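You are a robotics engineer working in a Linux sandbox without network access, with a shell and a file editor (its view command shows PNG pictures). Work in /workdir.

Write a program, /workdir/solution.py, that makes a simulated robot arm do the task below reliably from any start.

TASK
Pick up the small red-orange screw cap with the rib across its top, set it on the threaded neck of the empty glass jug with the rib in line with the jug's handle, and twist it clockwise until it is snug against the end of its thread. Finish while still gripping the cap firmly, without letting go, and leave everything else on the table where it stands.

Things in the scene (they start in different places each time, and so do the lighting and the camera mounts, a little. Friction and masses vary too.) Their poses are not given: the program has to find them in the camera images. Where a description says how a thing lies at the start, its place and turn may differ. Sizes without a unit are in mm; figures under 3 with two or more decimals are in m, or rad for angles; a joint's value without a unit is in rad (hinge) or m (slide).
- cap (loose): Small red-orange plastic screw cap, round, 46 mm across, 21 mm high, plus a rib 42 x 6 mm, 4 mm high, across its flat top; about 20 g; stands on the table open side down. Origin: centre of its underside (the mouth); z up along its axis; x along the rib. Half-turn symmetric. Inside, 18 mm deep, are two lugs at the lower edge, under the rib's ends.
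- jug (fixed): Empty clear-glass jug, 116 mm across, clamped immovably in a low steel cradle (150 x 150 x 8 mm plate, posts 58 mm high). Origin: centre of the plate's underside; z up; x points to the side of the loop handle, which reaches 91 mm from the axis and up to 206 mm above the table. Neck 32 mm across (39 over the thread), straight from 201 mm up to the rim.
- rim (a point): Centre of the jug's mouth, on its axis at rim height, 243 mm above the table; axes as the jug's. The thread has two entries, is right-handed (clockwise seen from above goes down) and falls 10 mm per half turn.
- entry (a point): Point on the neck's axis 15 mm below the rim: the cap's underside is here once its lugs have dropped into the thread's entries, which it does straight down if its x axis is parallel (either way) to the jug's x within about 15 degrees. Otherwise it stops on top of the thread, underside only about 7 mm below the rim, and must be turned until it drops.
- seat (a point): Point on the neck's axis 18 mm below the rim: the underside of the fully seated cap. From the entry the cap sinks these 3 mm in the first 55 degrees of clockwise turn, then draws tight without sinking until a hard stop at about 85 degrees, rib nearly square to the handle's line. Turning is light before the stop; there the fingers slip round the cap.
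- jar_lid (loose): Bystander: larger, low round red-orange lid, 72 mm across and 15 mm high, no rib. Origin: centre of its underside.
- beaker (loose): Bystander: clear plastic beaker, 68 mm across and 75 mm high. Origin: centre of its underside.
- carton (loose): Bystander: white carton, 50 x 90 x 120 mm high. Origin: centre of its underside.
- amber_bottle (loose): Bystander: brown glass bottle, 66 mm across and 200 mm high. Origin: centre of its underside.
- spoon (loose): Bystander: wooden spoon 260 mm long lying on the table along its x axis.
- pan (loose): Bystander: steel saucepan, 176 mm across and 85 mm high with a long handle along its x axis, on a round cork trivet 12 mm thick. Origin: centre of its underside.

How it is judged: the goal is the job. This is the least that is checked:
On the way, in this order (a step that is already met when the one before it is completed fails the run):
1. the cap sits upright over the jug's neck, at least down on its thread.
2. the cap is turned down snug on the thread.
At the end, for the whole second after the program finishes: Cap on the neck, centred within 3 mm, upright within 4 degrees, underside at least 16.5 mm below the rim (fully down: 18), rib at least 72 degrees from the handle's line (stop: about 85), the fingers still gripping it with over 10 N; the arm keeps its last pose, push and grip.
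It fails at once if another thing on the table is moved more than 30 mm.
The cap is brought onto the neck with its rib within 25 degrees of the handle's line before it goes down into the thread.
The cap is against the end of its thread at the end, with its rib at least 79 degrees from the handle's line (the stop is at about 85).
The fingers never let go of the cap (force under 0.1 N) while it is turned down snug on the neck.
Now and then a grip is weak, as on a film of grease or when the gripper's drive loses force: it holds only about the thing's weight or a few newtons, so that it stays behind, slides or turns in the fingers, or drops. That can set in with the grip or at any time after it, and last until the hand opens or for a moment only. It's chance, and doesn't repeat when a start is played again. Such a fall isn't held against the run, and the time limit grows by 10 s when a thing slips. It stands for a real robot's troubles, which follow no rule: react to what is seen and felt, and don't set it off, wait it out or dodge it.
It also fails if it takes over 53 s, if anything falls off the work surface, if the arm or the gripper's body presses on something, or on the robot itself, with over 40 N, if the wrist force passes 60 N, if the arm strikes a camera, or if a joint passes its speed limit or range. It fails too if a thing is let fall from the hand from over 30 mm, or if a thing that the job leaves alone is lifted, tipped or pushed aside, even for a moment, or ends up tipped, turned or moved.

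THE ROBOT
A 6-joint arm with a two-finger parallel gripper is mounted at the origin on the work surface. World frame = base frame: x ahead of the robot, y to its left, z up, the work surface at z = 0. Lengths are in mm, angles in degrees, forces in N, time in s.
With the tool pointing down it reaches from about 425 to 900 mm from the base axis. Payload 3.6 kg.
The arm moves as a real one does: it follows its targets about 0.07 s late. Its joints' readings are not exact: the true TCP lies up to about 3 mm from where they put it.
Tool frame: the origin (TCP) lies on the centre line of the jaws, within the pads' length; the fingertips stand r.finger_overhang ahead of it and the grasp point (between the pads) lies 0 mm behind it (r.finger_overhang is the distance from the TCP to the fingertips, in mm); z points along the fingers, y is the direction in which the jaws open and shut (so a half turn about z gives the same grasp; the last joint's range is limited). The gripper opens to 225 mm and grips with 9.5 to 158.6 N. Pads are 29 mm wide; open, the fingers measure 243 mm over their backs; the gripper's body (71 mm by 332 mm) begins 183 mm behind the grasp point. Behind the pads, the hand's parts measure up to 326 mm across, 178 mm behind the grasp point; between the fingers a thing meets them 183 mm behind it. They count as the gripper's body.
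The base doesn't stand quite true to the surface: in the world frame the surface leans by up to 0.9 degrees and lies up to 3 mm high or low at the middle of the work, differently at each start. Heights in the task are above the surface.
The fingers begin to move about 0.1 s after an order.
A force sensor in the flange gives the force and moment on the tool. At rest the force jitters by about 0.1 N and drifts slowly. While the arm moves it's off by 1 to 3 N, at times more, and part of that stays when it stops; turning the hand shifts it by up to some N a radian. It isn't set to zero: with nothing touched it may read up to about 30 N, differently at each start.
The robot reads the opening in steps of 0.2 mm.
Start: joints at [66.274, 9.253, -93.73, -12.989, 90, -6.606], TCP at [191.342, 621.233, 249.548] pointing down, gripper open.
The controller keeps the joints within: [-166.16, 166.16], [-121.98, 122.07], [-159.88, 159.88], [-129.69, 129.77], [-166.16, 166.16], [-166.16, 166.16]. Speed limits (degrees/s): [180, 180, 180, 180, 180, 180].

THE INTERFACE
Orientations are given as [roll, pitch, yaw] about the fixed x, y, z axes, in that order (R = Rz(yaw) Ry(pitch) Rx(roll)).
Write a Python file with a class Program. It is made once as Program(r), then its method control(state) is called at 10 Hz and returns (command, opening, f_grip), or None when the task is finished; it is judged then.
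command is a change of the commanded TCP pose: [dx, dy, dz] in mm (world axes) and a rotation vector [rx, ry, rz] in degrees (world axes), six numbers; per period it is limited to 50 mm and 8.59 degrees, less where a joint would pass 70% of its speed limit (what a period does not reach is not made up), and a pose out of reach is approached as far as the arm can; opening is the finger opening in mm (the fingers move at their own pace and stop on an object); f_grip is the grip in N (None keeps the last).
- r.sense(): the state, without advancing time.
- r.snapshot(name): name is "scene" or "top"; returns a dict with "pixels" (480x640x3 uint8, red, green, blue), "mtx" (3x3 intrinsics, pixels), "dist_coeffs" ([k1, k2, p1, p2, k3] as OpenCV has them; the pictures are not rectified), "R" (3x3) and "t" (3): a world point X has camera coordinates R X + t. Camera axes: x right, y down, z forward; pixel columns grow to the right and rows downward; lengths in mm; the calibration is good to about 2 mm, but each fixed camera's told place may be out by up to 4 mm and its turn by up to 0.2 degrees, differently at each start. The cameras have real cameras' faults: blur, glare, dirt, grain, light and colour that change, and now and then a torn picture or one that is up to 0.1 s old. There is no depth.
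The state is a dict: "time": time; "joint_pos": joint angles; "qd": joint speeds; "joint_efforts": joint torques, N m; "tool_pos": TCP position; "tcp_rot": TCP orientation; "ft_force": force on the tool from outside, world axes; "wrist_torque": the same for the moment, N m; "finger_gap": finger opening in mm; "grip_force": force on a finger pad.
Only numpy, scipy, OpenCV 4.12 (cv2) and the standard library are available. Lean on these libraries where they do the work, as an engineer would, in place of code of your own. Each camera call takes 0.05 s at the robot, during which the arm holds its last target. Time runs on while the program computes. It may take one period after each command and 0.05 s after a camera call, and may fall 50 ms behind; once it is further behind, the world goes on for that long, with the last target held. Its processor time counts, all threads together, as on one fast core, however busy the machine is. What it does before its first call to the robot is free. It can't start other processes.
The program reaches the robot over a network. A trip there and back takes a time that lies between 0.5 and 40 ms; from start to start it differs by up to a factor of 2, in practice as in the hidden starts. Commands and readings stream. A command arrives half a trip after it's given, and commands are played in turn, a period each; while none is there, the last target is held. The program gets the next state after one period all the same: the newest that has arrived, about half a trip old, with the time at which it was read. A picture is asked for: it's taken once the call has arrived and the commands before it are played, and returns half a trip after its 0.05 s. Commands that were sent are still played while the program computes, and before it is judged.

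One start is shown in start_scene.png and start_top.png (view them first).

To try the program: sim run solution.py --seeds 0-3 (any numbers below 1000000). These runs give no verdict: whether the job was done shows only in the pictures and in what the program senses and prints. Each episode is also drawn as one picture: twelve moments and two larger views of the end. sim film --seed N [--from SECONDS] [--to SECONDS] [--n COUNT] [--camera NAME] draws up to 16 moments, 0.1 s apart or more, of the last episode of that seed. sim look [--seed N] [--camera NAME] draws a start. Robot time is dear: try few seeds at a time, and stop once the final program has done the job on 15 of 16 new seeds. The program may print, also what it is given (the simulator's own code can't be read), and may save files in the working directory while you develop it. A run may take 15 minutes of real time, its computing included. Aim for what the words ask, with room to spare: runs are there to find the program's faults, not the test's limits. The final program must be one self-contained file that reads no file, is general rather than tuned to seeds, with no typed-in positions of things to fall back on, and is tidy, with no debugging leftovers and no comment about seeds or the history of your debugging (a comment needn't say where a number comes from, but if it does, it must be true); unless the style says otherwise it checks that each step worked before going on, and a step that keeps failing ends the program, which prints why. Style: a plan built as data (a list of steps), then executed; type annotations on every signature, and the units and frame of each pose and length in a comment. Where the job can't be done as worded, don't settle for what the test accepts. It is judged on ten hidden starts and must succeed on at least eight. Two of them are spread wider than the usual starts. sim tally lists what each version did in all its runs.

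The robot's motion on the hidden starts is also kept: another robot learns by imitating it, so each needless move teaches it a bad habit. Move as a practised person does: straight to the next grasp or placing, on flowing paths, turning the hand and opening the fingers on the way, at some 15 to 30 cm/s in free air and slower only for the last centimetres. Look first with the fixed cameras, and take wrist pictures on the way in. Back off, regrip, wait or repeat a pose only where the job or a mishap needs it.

View /workdir/start_scene.png

View /workdir/start_top.png

```bash
cd /workdir; ls -la; sim --help; sim run --help; sim look --help; sim film --help; nproc; python3 -c "import sys;print(sys.version)"
```

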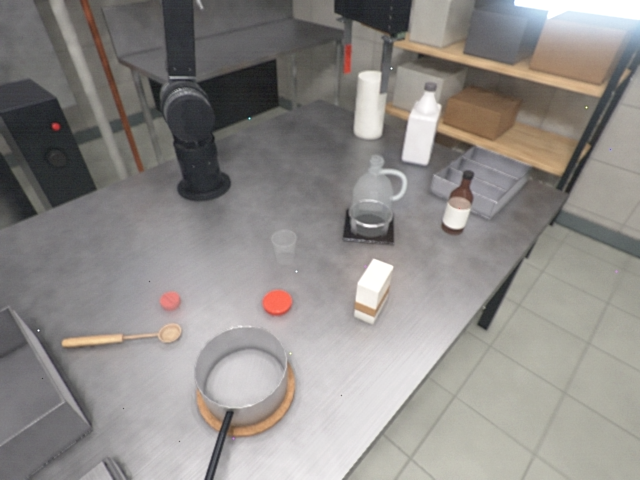

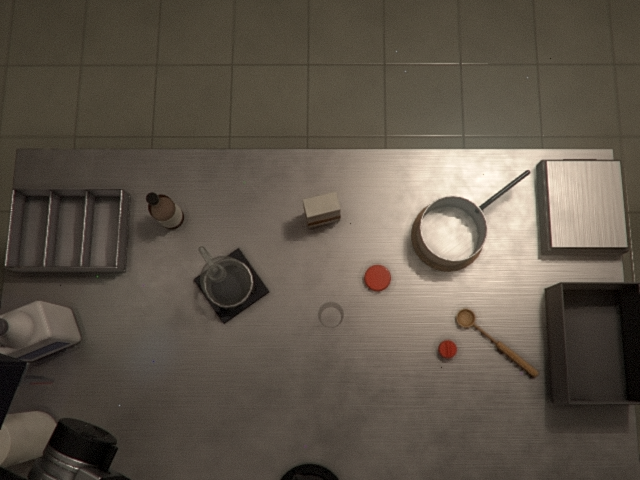

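```text
total 816
drwxr-xr-x  3 agent agent   4096 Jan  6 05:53 .
drwxr-xr-x 23 root  root    4096 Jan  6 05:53 ..
drwxr-xr-x  2 agent agent   4096 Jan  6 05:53 pics
-rw-r--r--  1 agent agent 386652 Jan  1  1970 start_scene.png
-rw-r--r--  1 agent agent 433837 Jan  1  1970 start_top.png
usage: sim [-h] {run,look,film,tally} ...

positional arguments:
  {run,look,film,tally}

options:
  -h, --help            show this help message and exit
usage: sim run [-h] [--seeds SEEDS] [--film] program

positional arguments:
  program

options:
  -h, --help     show this help message and exit
  --seeds SEEDS
  --film
usage: sim look [-h] [--seed SEED] [--camera CAMERA]

options:
  -h, --help       show this help message and exit
  --seed SEED
  --camera CAMERA
usage: sim film [-h] [--seed SEED] [--from START] [--to STOP] [--n N]
                [--camera CAMERA]

options:
  -h, --help       show this help message and exit
  --seed SEED
  --from START
  --to STOP
  --n N
  --camera CAMERA
4
3.13.15 (main, Aug  5 2026, 12:25:43) [GCC 15.3.0]
```

```bash
cd /workdir; mkdir -p data; cat > grab.py <<'E'
import numpy as np, pickle, time, os
class Program:
    def __init__(s, r):
        s.r=r
        print([a for a in dir(r) if not a.startswith('_')], r.finger_overhang)
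        st=r.sense(); print(st)
        d={'state':st,'top':[], 'scene':[]}
        for i in range(4):
            for n in ('top','scene'):
                d[n].append(r.snapshot(n))
        print(r.sense()['time'])
        for n in ('top','scene'):
            c=d[n][0]; print(n,c['mtx'],c['dist_coeffs'],-np.array(c['R']).T@np.array(c['t']), c['R'])
        k=len(os.listdir('data'))
        pickle.dump(d,open(f'data/g{k}.pkl','wb'))
    def control(s, st):
        return None
E
time sim run grab.py --seeds 0-0; ls data pics; sim look --seed 1; sim tally
```

```text
seed 0: ran (2.02 s)
  peaks (forces smoothed over 0.04 s; joint_speed as a share of its limit): {'wrist_N': 0.26, 'joint_speed': 0.0}
  printed:
    ['PlanningError', 'finger_overhang', 'sense', 'snapshot'] 11.0
    {'time': 0.0, 'joint_pos': array([ 66.27343966,   9.27267775, -93.75171143, -12.97300197,
            90.00036099,  -6.60786893]), 'qd': array([ 0.02405512, -0.00890615, -0.01019202,  0.01130966, -0.0303709 ,
            0.00670196]), 'joint_efforts': array([-1.01594426e-01, -5.14106097e+01,  4.58963985e+01, -1.10654422e+01,
           -2.64227383e-02,  1.02634087e-02]), 'tool_pos': array([191.23206006, 620.96925478, 249.04545025]), 'tcp_rot': array([-1.79993728e+02,  5.10042980e-02,  7.28813112e+01]), 'ft_force': array([  8.8937283 ,  16.92587656, -28.3401338 ]), 'wrist_torque': array([ 0.4251496 , -0.53046773, -0.18248396]), 'grip_force': 0.0, 'finger_gap': 224.89900000000003}
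    0.7
    top [[608.4          0.         325.63333333]
     [  0.         608.4        259.5       ]
     [  0.           0.           1.        ]] [-0.0055  0.      0.      0.      0.    ] [ 319.04152288  -71.20983274 1636.07319662] [[ 0.01231594 -0.99990074 -0.00684298]
     [-0.98308827 -0.01085777 -0.18281019]
     [ 0.18271774  0.00897874 -0.98312441]]
    scene [[390.11   0.   318.37]
     [  0.   389.63 241.48]
     [  0.     0.     1.  ]] [-5.351e-02  6.217e-02  3.000e-05  8.800e-04 -2.040e-02] [1074.73975547 -599.4771931   752.47756175] [[ 0.73618598  0.6767107   0.00963496]
     [ 0.43695316 -0.46438846 -0.77033453]
     [-0.51681925  0.5713195  -0.63756716]]
1 run
data:
g0.pkl

pics:
picture: /workdir/pics/look_1.png
version 1, grab.py: 1 runs, on seeds 0; peak wrist force 0 N, highest fall 0 mm, largest shift of a thing to be left alone 0 mm
The program as it stands hasn't run.

real	0m10.972s
user	0m0.052s
sys	0m0.009s
```

View /workdir/pics/look_1.png

```bash
cd /workdir; sed -i "s/^        print(\[a.*//; s/; print(st)//; s/c=d\[n\]\[0\]; print.*/c=d[n][0]; print(n,-np.array(c['R']).T@np.array(c['t']))/" grab.py; sim run grab.py --seeds 1-11 | grep -v peaks; ls data pics
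```

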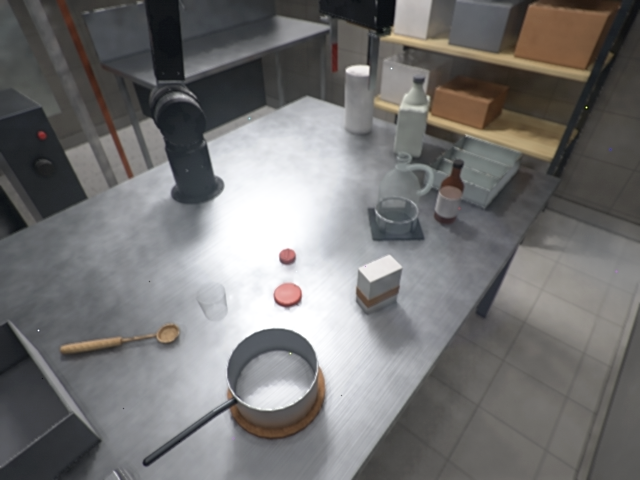

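```text
seed 1: ran (2.02 s)
  printed:
    0.7
    top [ 340.5485371   -36.30018838 1620.07058707]
    scene [1067.19664223 -572.39114071  751.34283417]
seed 2: ran (2.02 s)
  printed:
    0.7
    top [ 312.23847065  -82.14318314 1614.34596069]
    scene [1045.72468682 -576.33888532  746.16061364]
seed 3: ran (2.02 s)
  printed:
    0.7
    top [ 321.13686532  -76.08100903 1642.88466274]
    scene [1052.85800095 -572.45878203  753.81700003]
seed 4: ran (2.02 s)
  printed:
    0.7
    top [ 351.21572426  -62.16433375 1646.81100992]
    scene [1094.3354081  -575.98374412  744.11915683]
seed 5: ran (2.0 s)
  printed:
    0.6833
    top [ 323.70891174  -79.16874486 1647.64451419]
    scene [1085.96661253 -582.89104699  744.08171376]
seed 6: ran (2.02 s)
  printed:
    0.7
    top [ 333.21551364  -57.74290729 1619.25473727]
    scene [1084.2342153  -568.87747671  755.61590699]
seed 7: ran (2.02 s)
  printed:
    0.7
    top [ 294.39732653  -77.15390133 1623.99926512]
    scene [1045.1004426  -597.27237971  728.92059627]
seed 8: ran (2.02 s)
  printed:
    0.7
    top [ 328.04127111  -40.4534204  1650.75473583]
    scene [1076.69775694 -554.41565907  747.68510685]
seed 9: ran (1.96 s)
  printed:
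    0.6417
    top [ 349.35354235  -55.13827464 1634.70259886]
    scene [1054.61635721 -570.1511301   756.18890673]
seed 10: ran (2.02 s)
  printed:
    0.7
    top [ 332.3174842   -72.81322636 1641.53210797]
    scene [1092.78591316 -585.86363605  726.00314298]
seed 11: ran (2.02 s)
  printed:
    0.7
    top [ 322.24123325  -48.23328629 1646.05679678]
    scene [1052.34059609 -575.00432841  766.48656698]
11 run
data:
g0.pkl
g1.pkl
g10.pkl
g11.pkl
g2.pkl
g3.pkl
g4.pkl
g5.pkl
g6.pkl
g7.pkl
g8.pkl
g9.pkl

pics:
look_1.png
```

```bash
cd /workdir; cat > m1.py <<'E'
import pickle, numpy as np, cv2
D=[pickle.load(open(f'data/g{k}.pkl','rb')) for k in range(12)]
for n in ('top','scene'):
    ims=[d[n][0]['pixels'][:,:,::-1] for d in D]
    cv2.imwrite(f'pics/all_{n}.png', np.vstack([np.hstack(ims[i*3:i*3+3]) for i in range(4)]))
for d in D: print(d['state']['joint_pos'].round(1), d['state']['tool_pos'].round(1))
E
python3 m1.py
```

View /workdir/pics/all_top.png

View /workdir/pics/all_scene.png

```text
[ 66.3   9.3 -93.8 -13.   90.   -6.6] [191.2 621.  249. ]
[ 66.3   9.3 -93.8 -13.   90.   -6.6] [191.2 621.  249. ]
[ 66.3   9.3 -93.8 -13.   90.   -6.6] [191.2 621.  249. ]
[ 66.3   9.3 -93.8 -13.   90.   -6.6] [191.2 621.  249. ]
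[ 66.3   9.3 -93.8 -13.   90.   -6.6] [191.2 621.  249. ]
[ 66.3   9.3 -93.8 -13.   90.   -6.6] [191.2 621.  249. ]
[ 66.3   9.3 -93.8 -13.   90.   -6.6] [191.2 621.  249. ]
[ 66.3   9.3 -93.8 -13.   90.   -6.6] [191.2 621.  249. ]
[ 66.3   9.3 -93.8 -13.   90.   -6.6] [191.2 620.9 249. ]
[ 66.3   9.3 -93.8 -13.   90.   -6.6] [191.2 621.  249.1]
[ 66.3   9.3 -93.8 -13.   90.   -6.6] [191.2 621.  249. ]
[ 66.3   9.3 -93.8 -13.   90.   -6.6] [191.2 621.  249. ]
```

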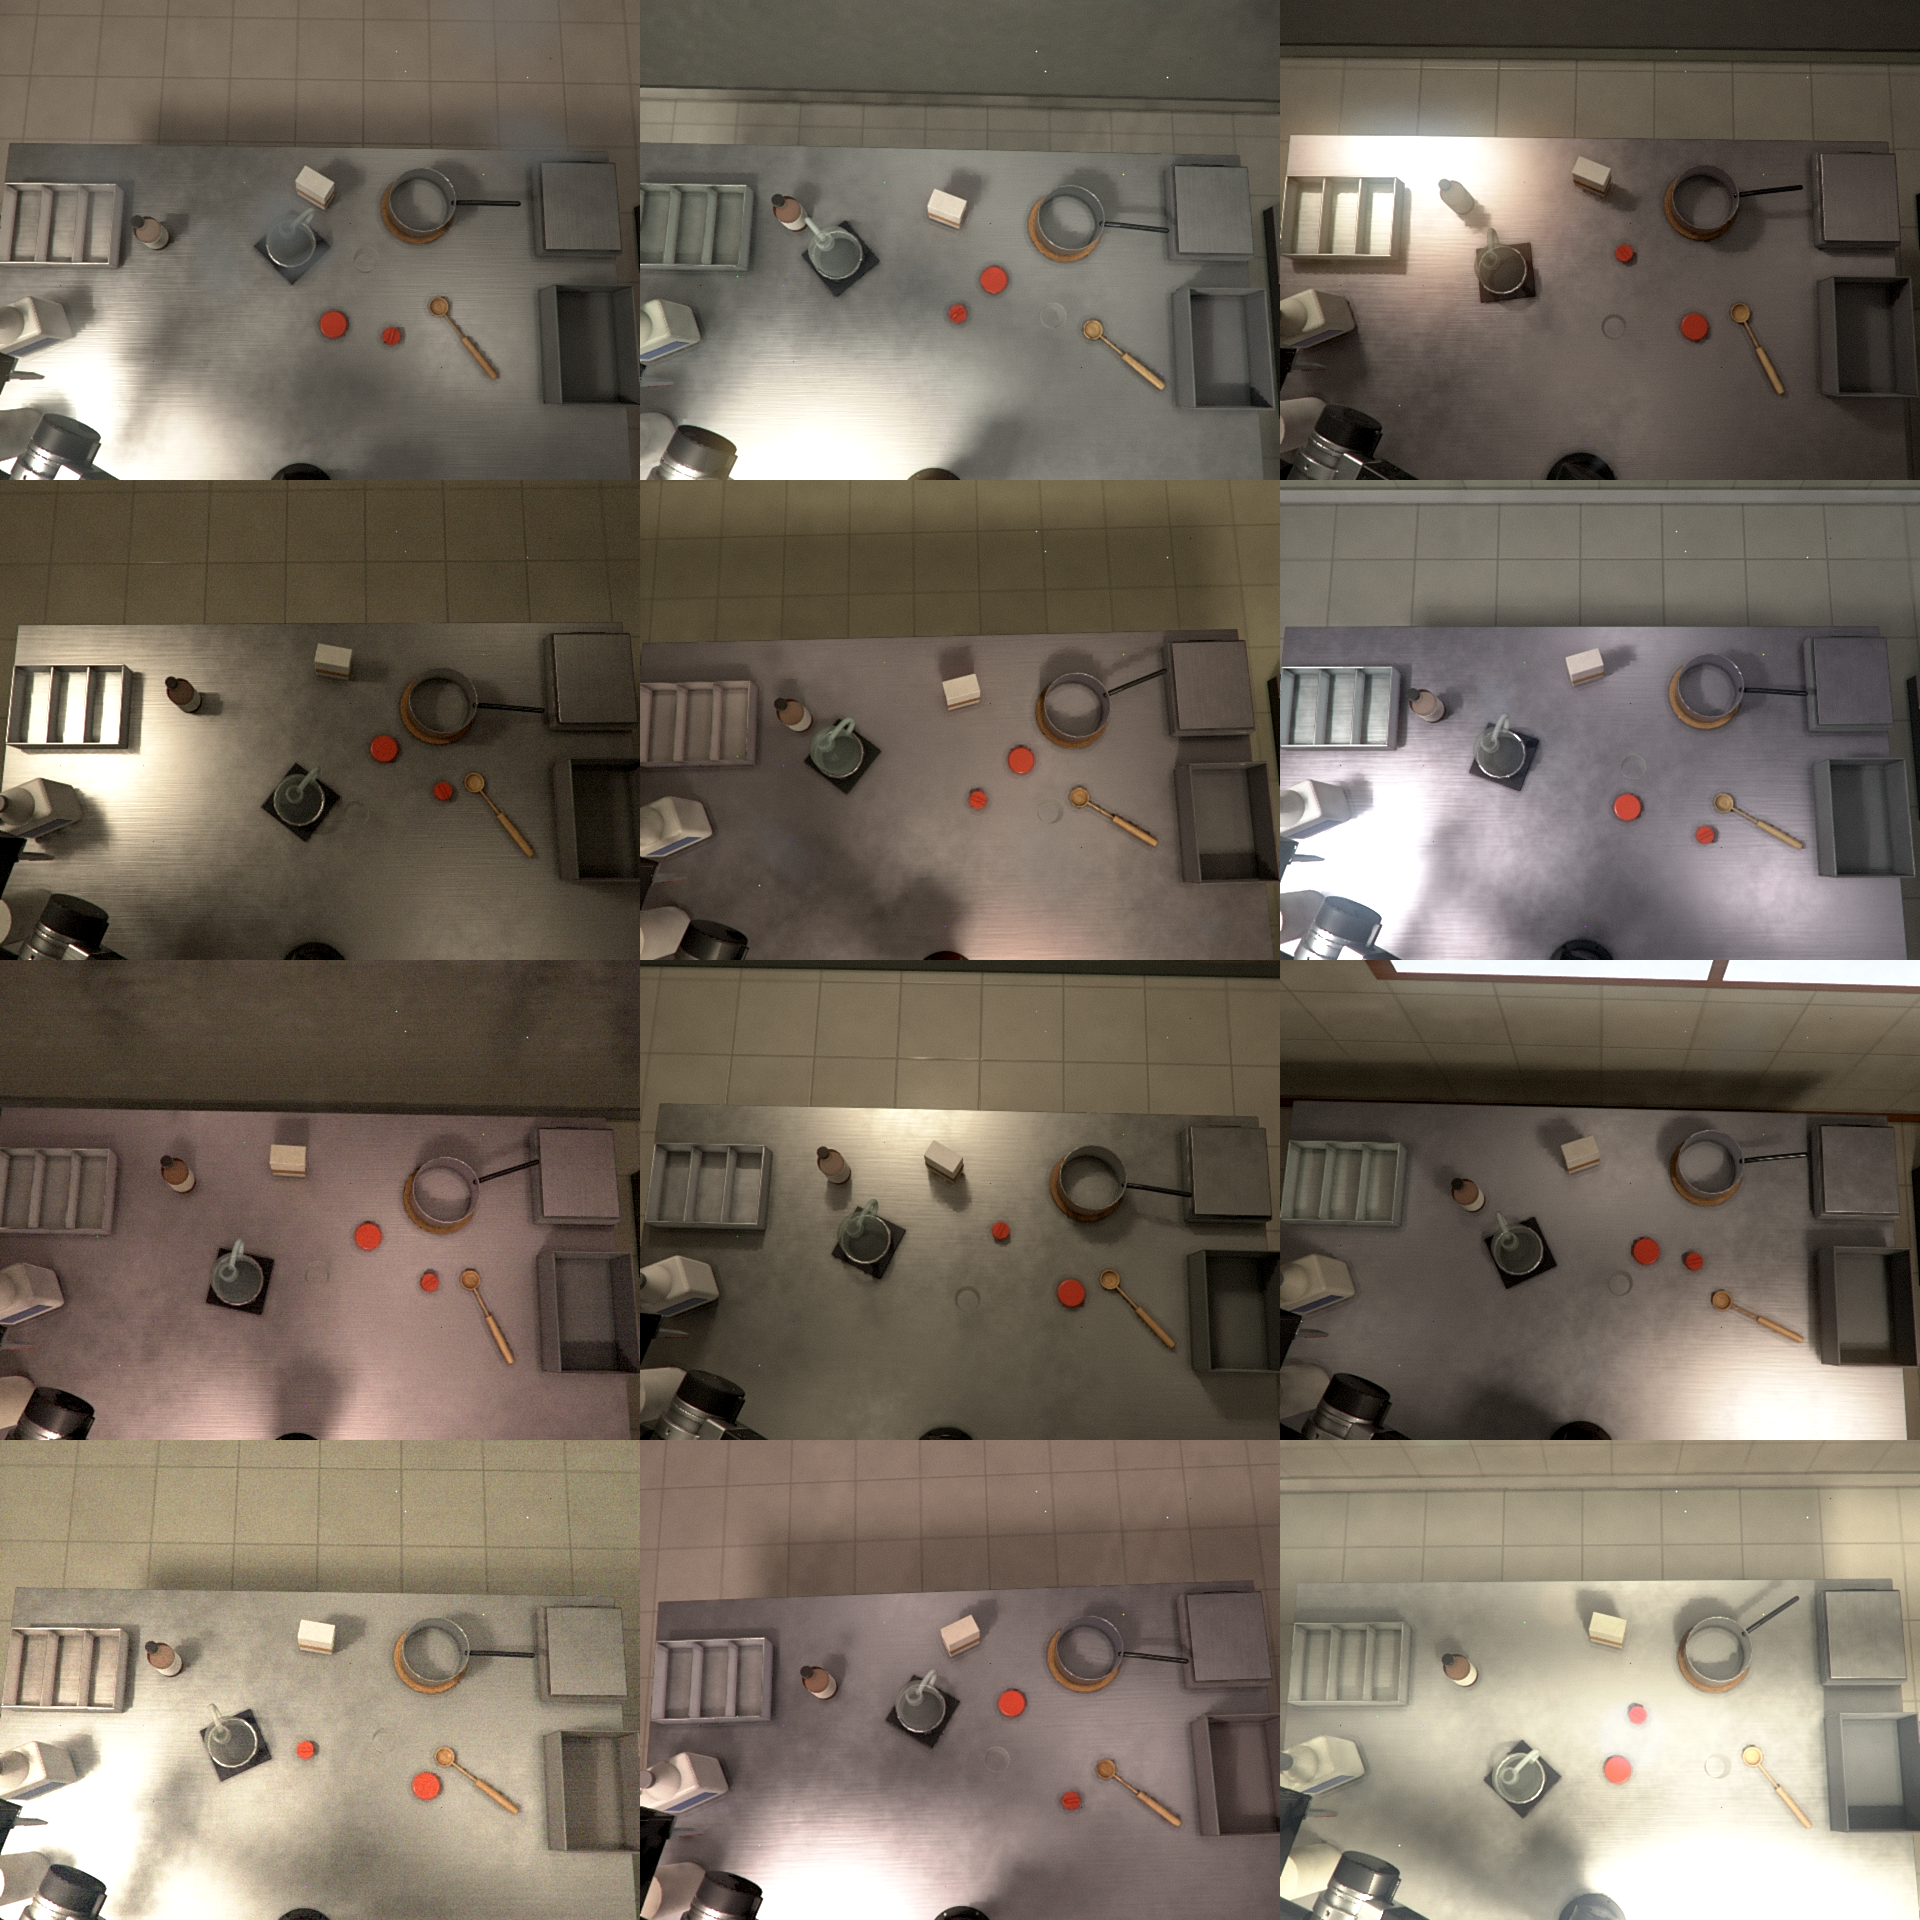

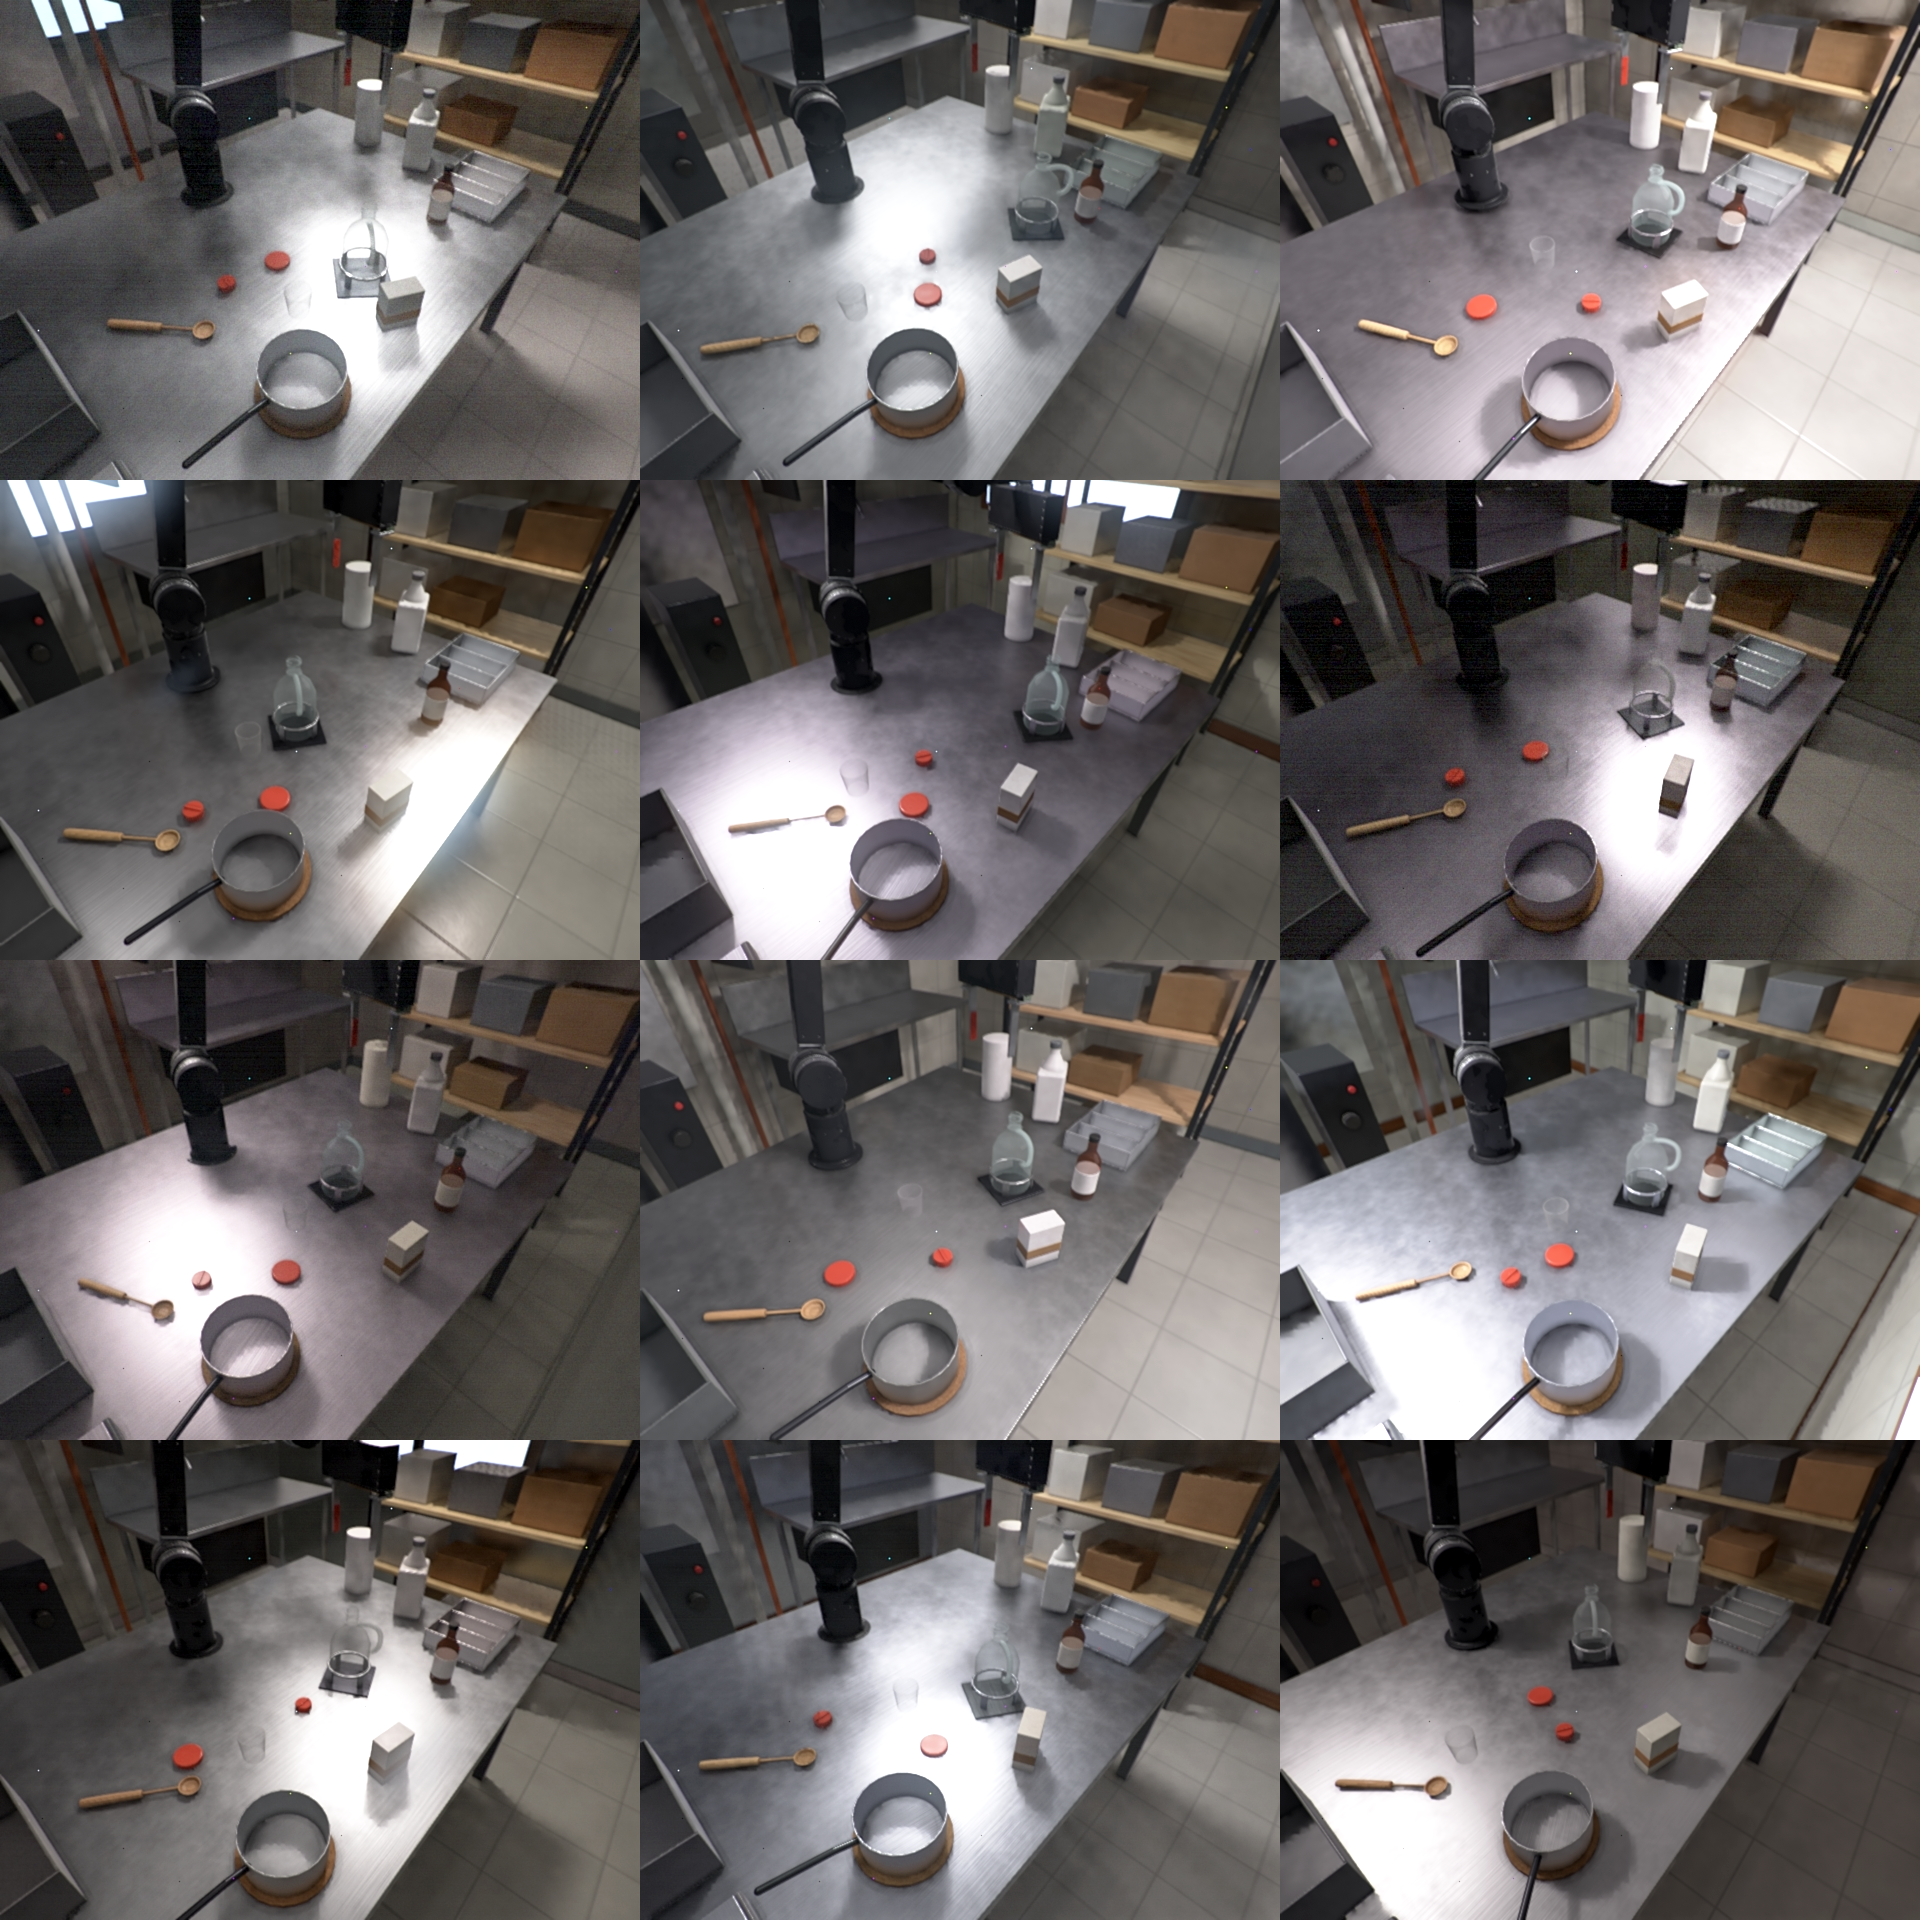

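```bash
cd /workdir; cat > m2.py <<'E'
import pickle, numpy as np, cv2
D=[pickle.load(open(f'data/g{k}.pkl','rb')) for k in range(12)]
jt=[(291,245),(200,258),(225,272),(299,322),(202,276),(223,275),(240,320),(228,282),(240,290),(236,304),(283,270),(241,338)]
js=[(362,250),(397,195),(372,210),(296,222),(403,220),(371,215),(342,205),(371,197),(365,208),(350,210),(355,233),(313,187)]
ct=[(391,336),(318,314),(344,253),(442,311),(338,319),(424,354),(429,321),(361,271),(413,301),(305,309),(431,360),(357,274)]
cs=[(226,284),(287,256),(311,302),(193,330),(283,278),(175,296),(202,319),(302,297),(231,317),(303,264),(182,279),(284,292)]
def crop(d,n,c,h,s):
    im=np.mean([x['pixels'][:,:,::-1] for x in d[n]],0).astype(np.float32)
    p=im[c[1]-h:c[1]+h,c[0]-h:c[0]+h]
    p=p/np.percentile(p,99.5)*255
    return cv2.resize(p,(s,s),interpolation=cv2.INTER_CUBIC).clip(0,255).astype(np.uint8)
def sheet(l,w): return np.vstack([np.hstack(l[i:i+w]) for i in range(0,len(l),w)])
cv2.imwrite('pics/jt.png',sheet([crop(d,'top',c,55,440) for d,c in zip(D,jt)],4))
cv2.imwrite('pics/js.png',sheet([crop(d,'scene',c,55,440) for d,c in zip(D,js)],4))
cv2.imwrite('pics/c.png',sheet([crop(d,'top',c,15,270) for d,c in zip(D,ct)]+[crop(d,'scene',c,15,270) for d,c in zip(D,cs)],6))
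E
python3 m2.py
```

View /workdir/pics/jt.png

View /workdir/pics/js.png

View /workdir/pics/c.png

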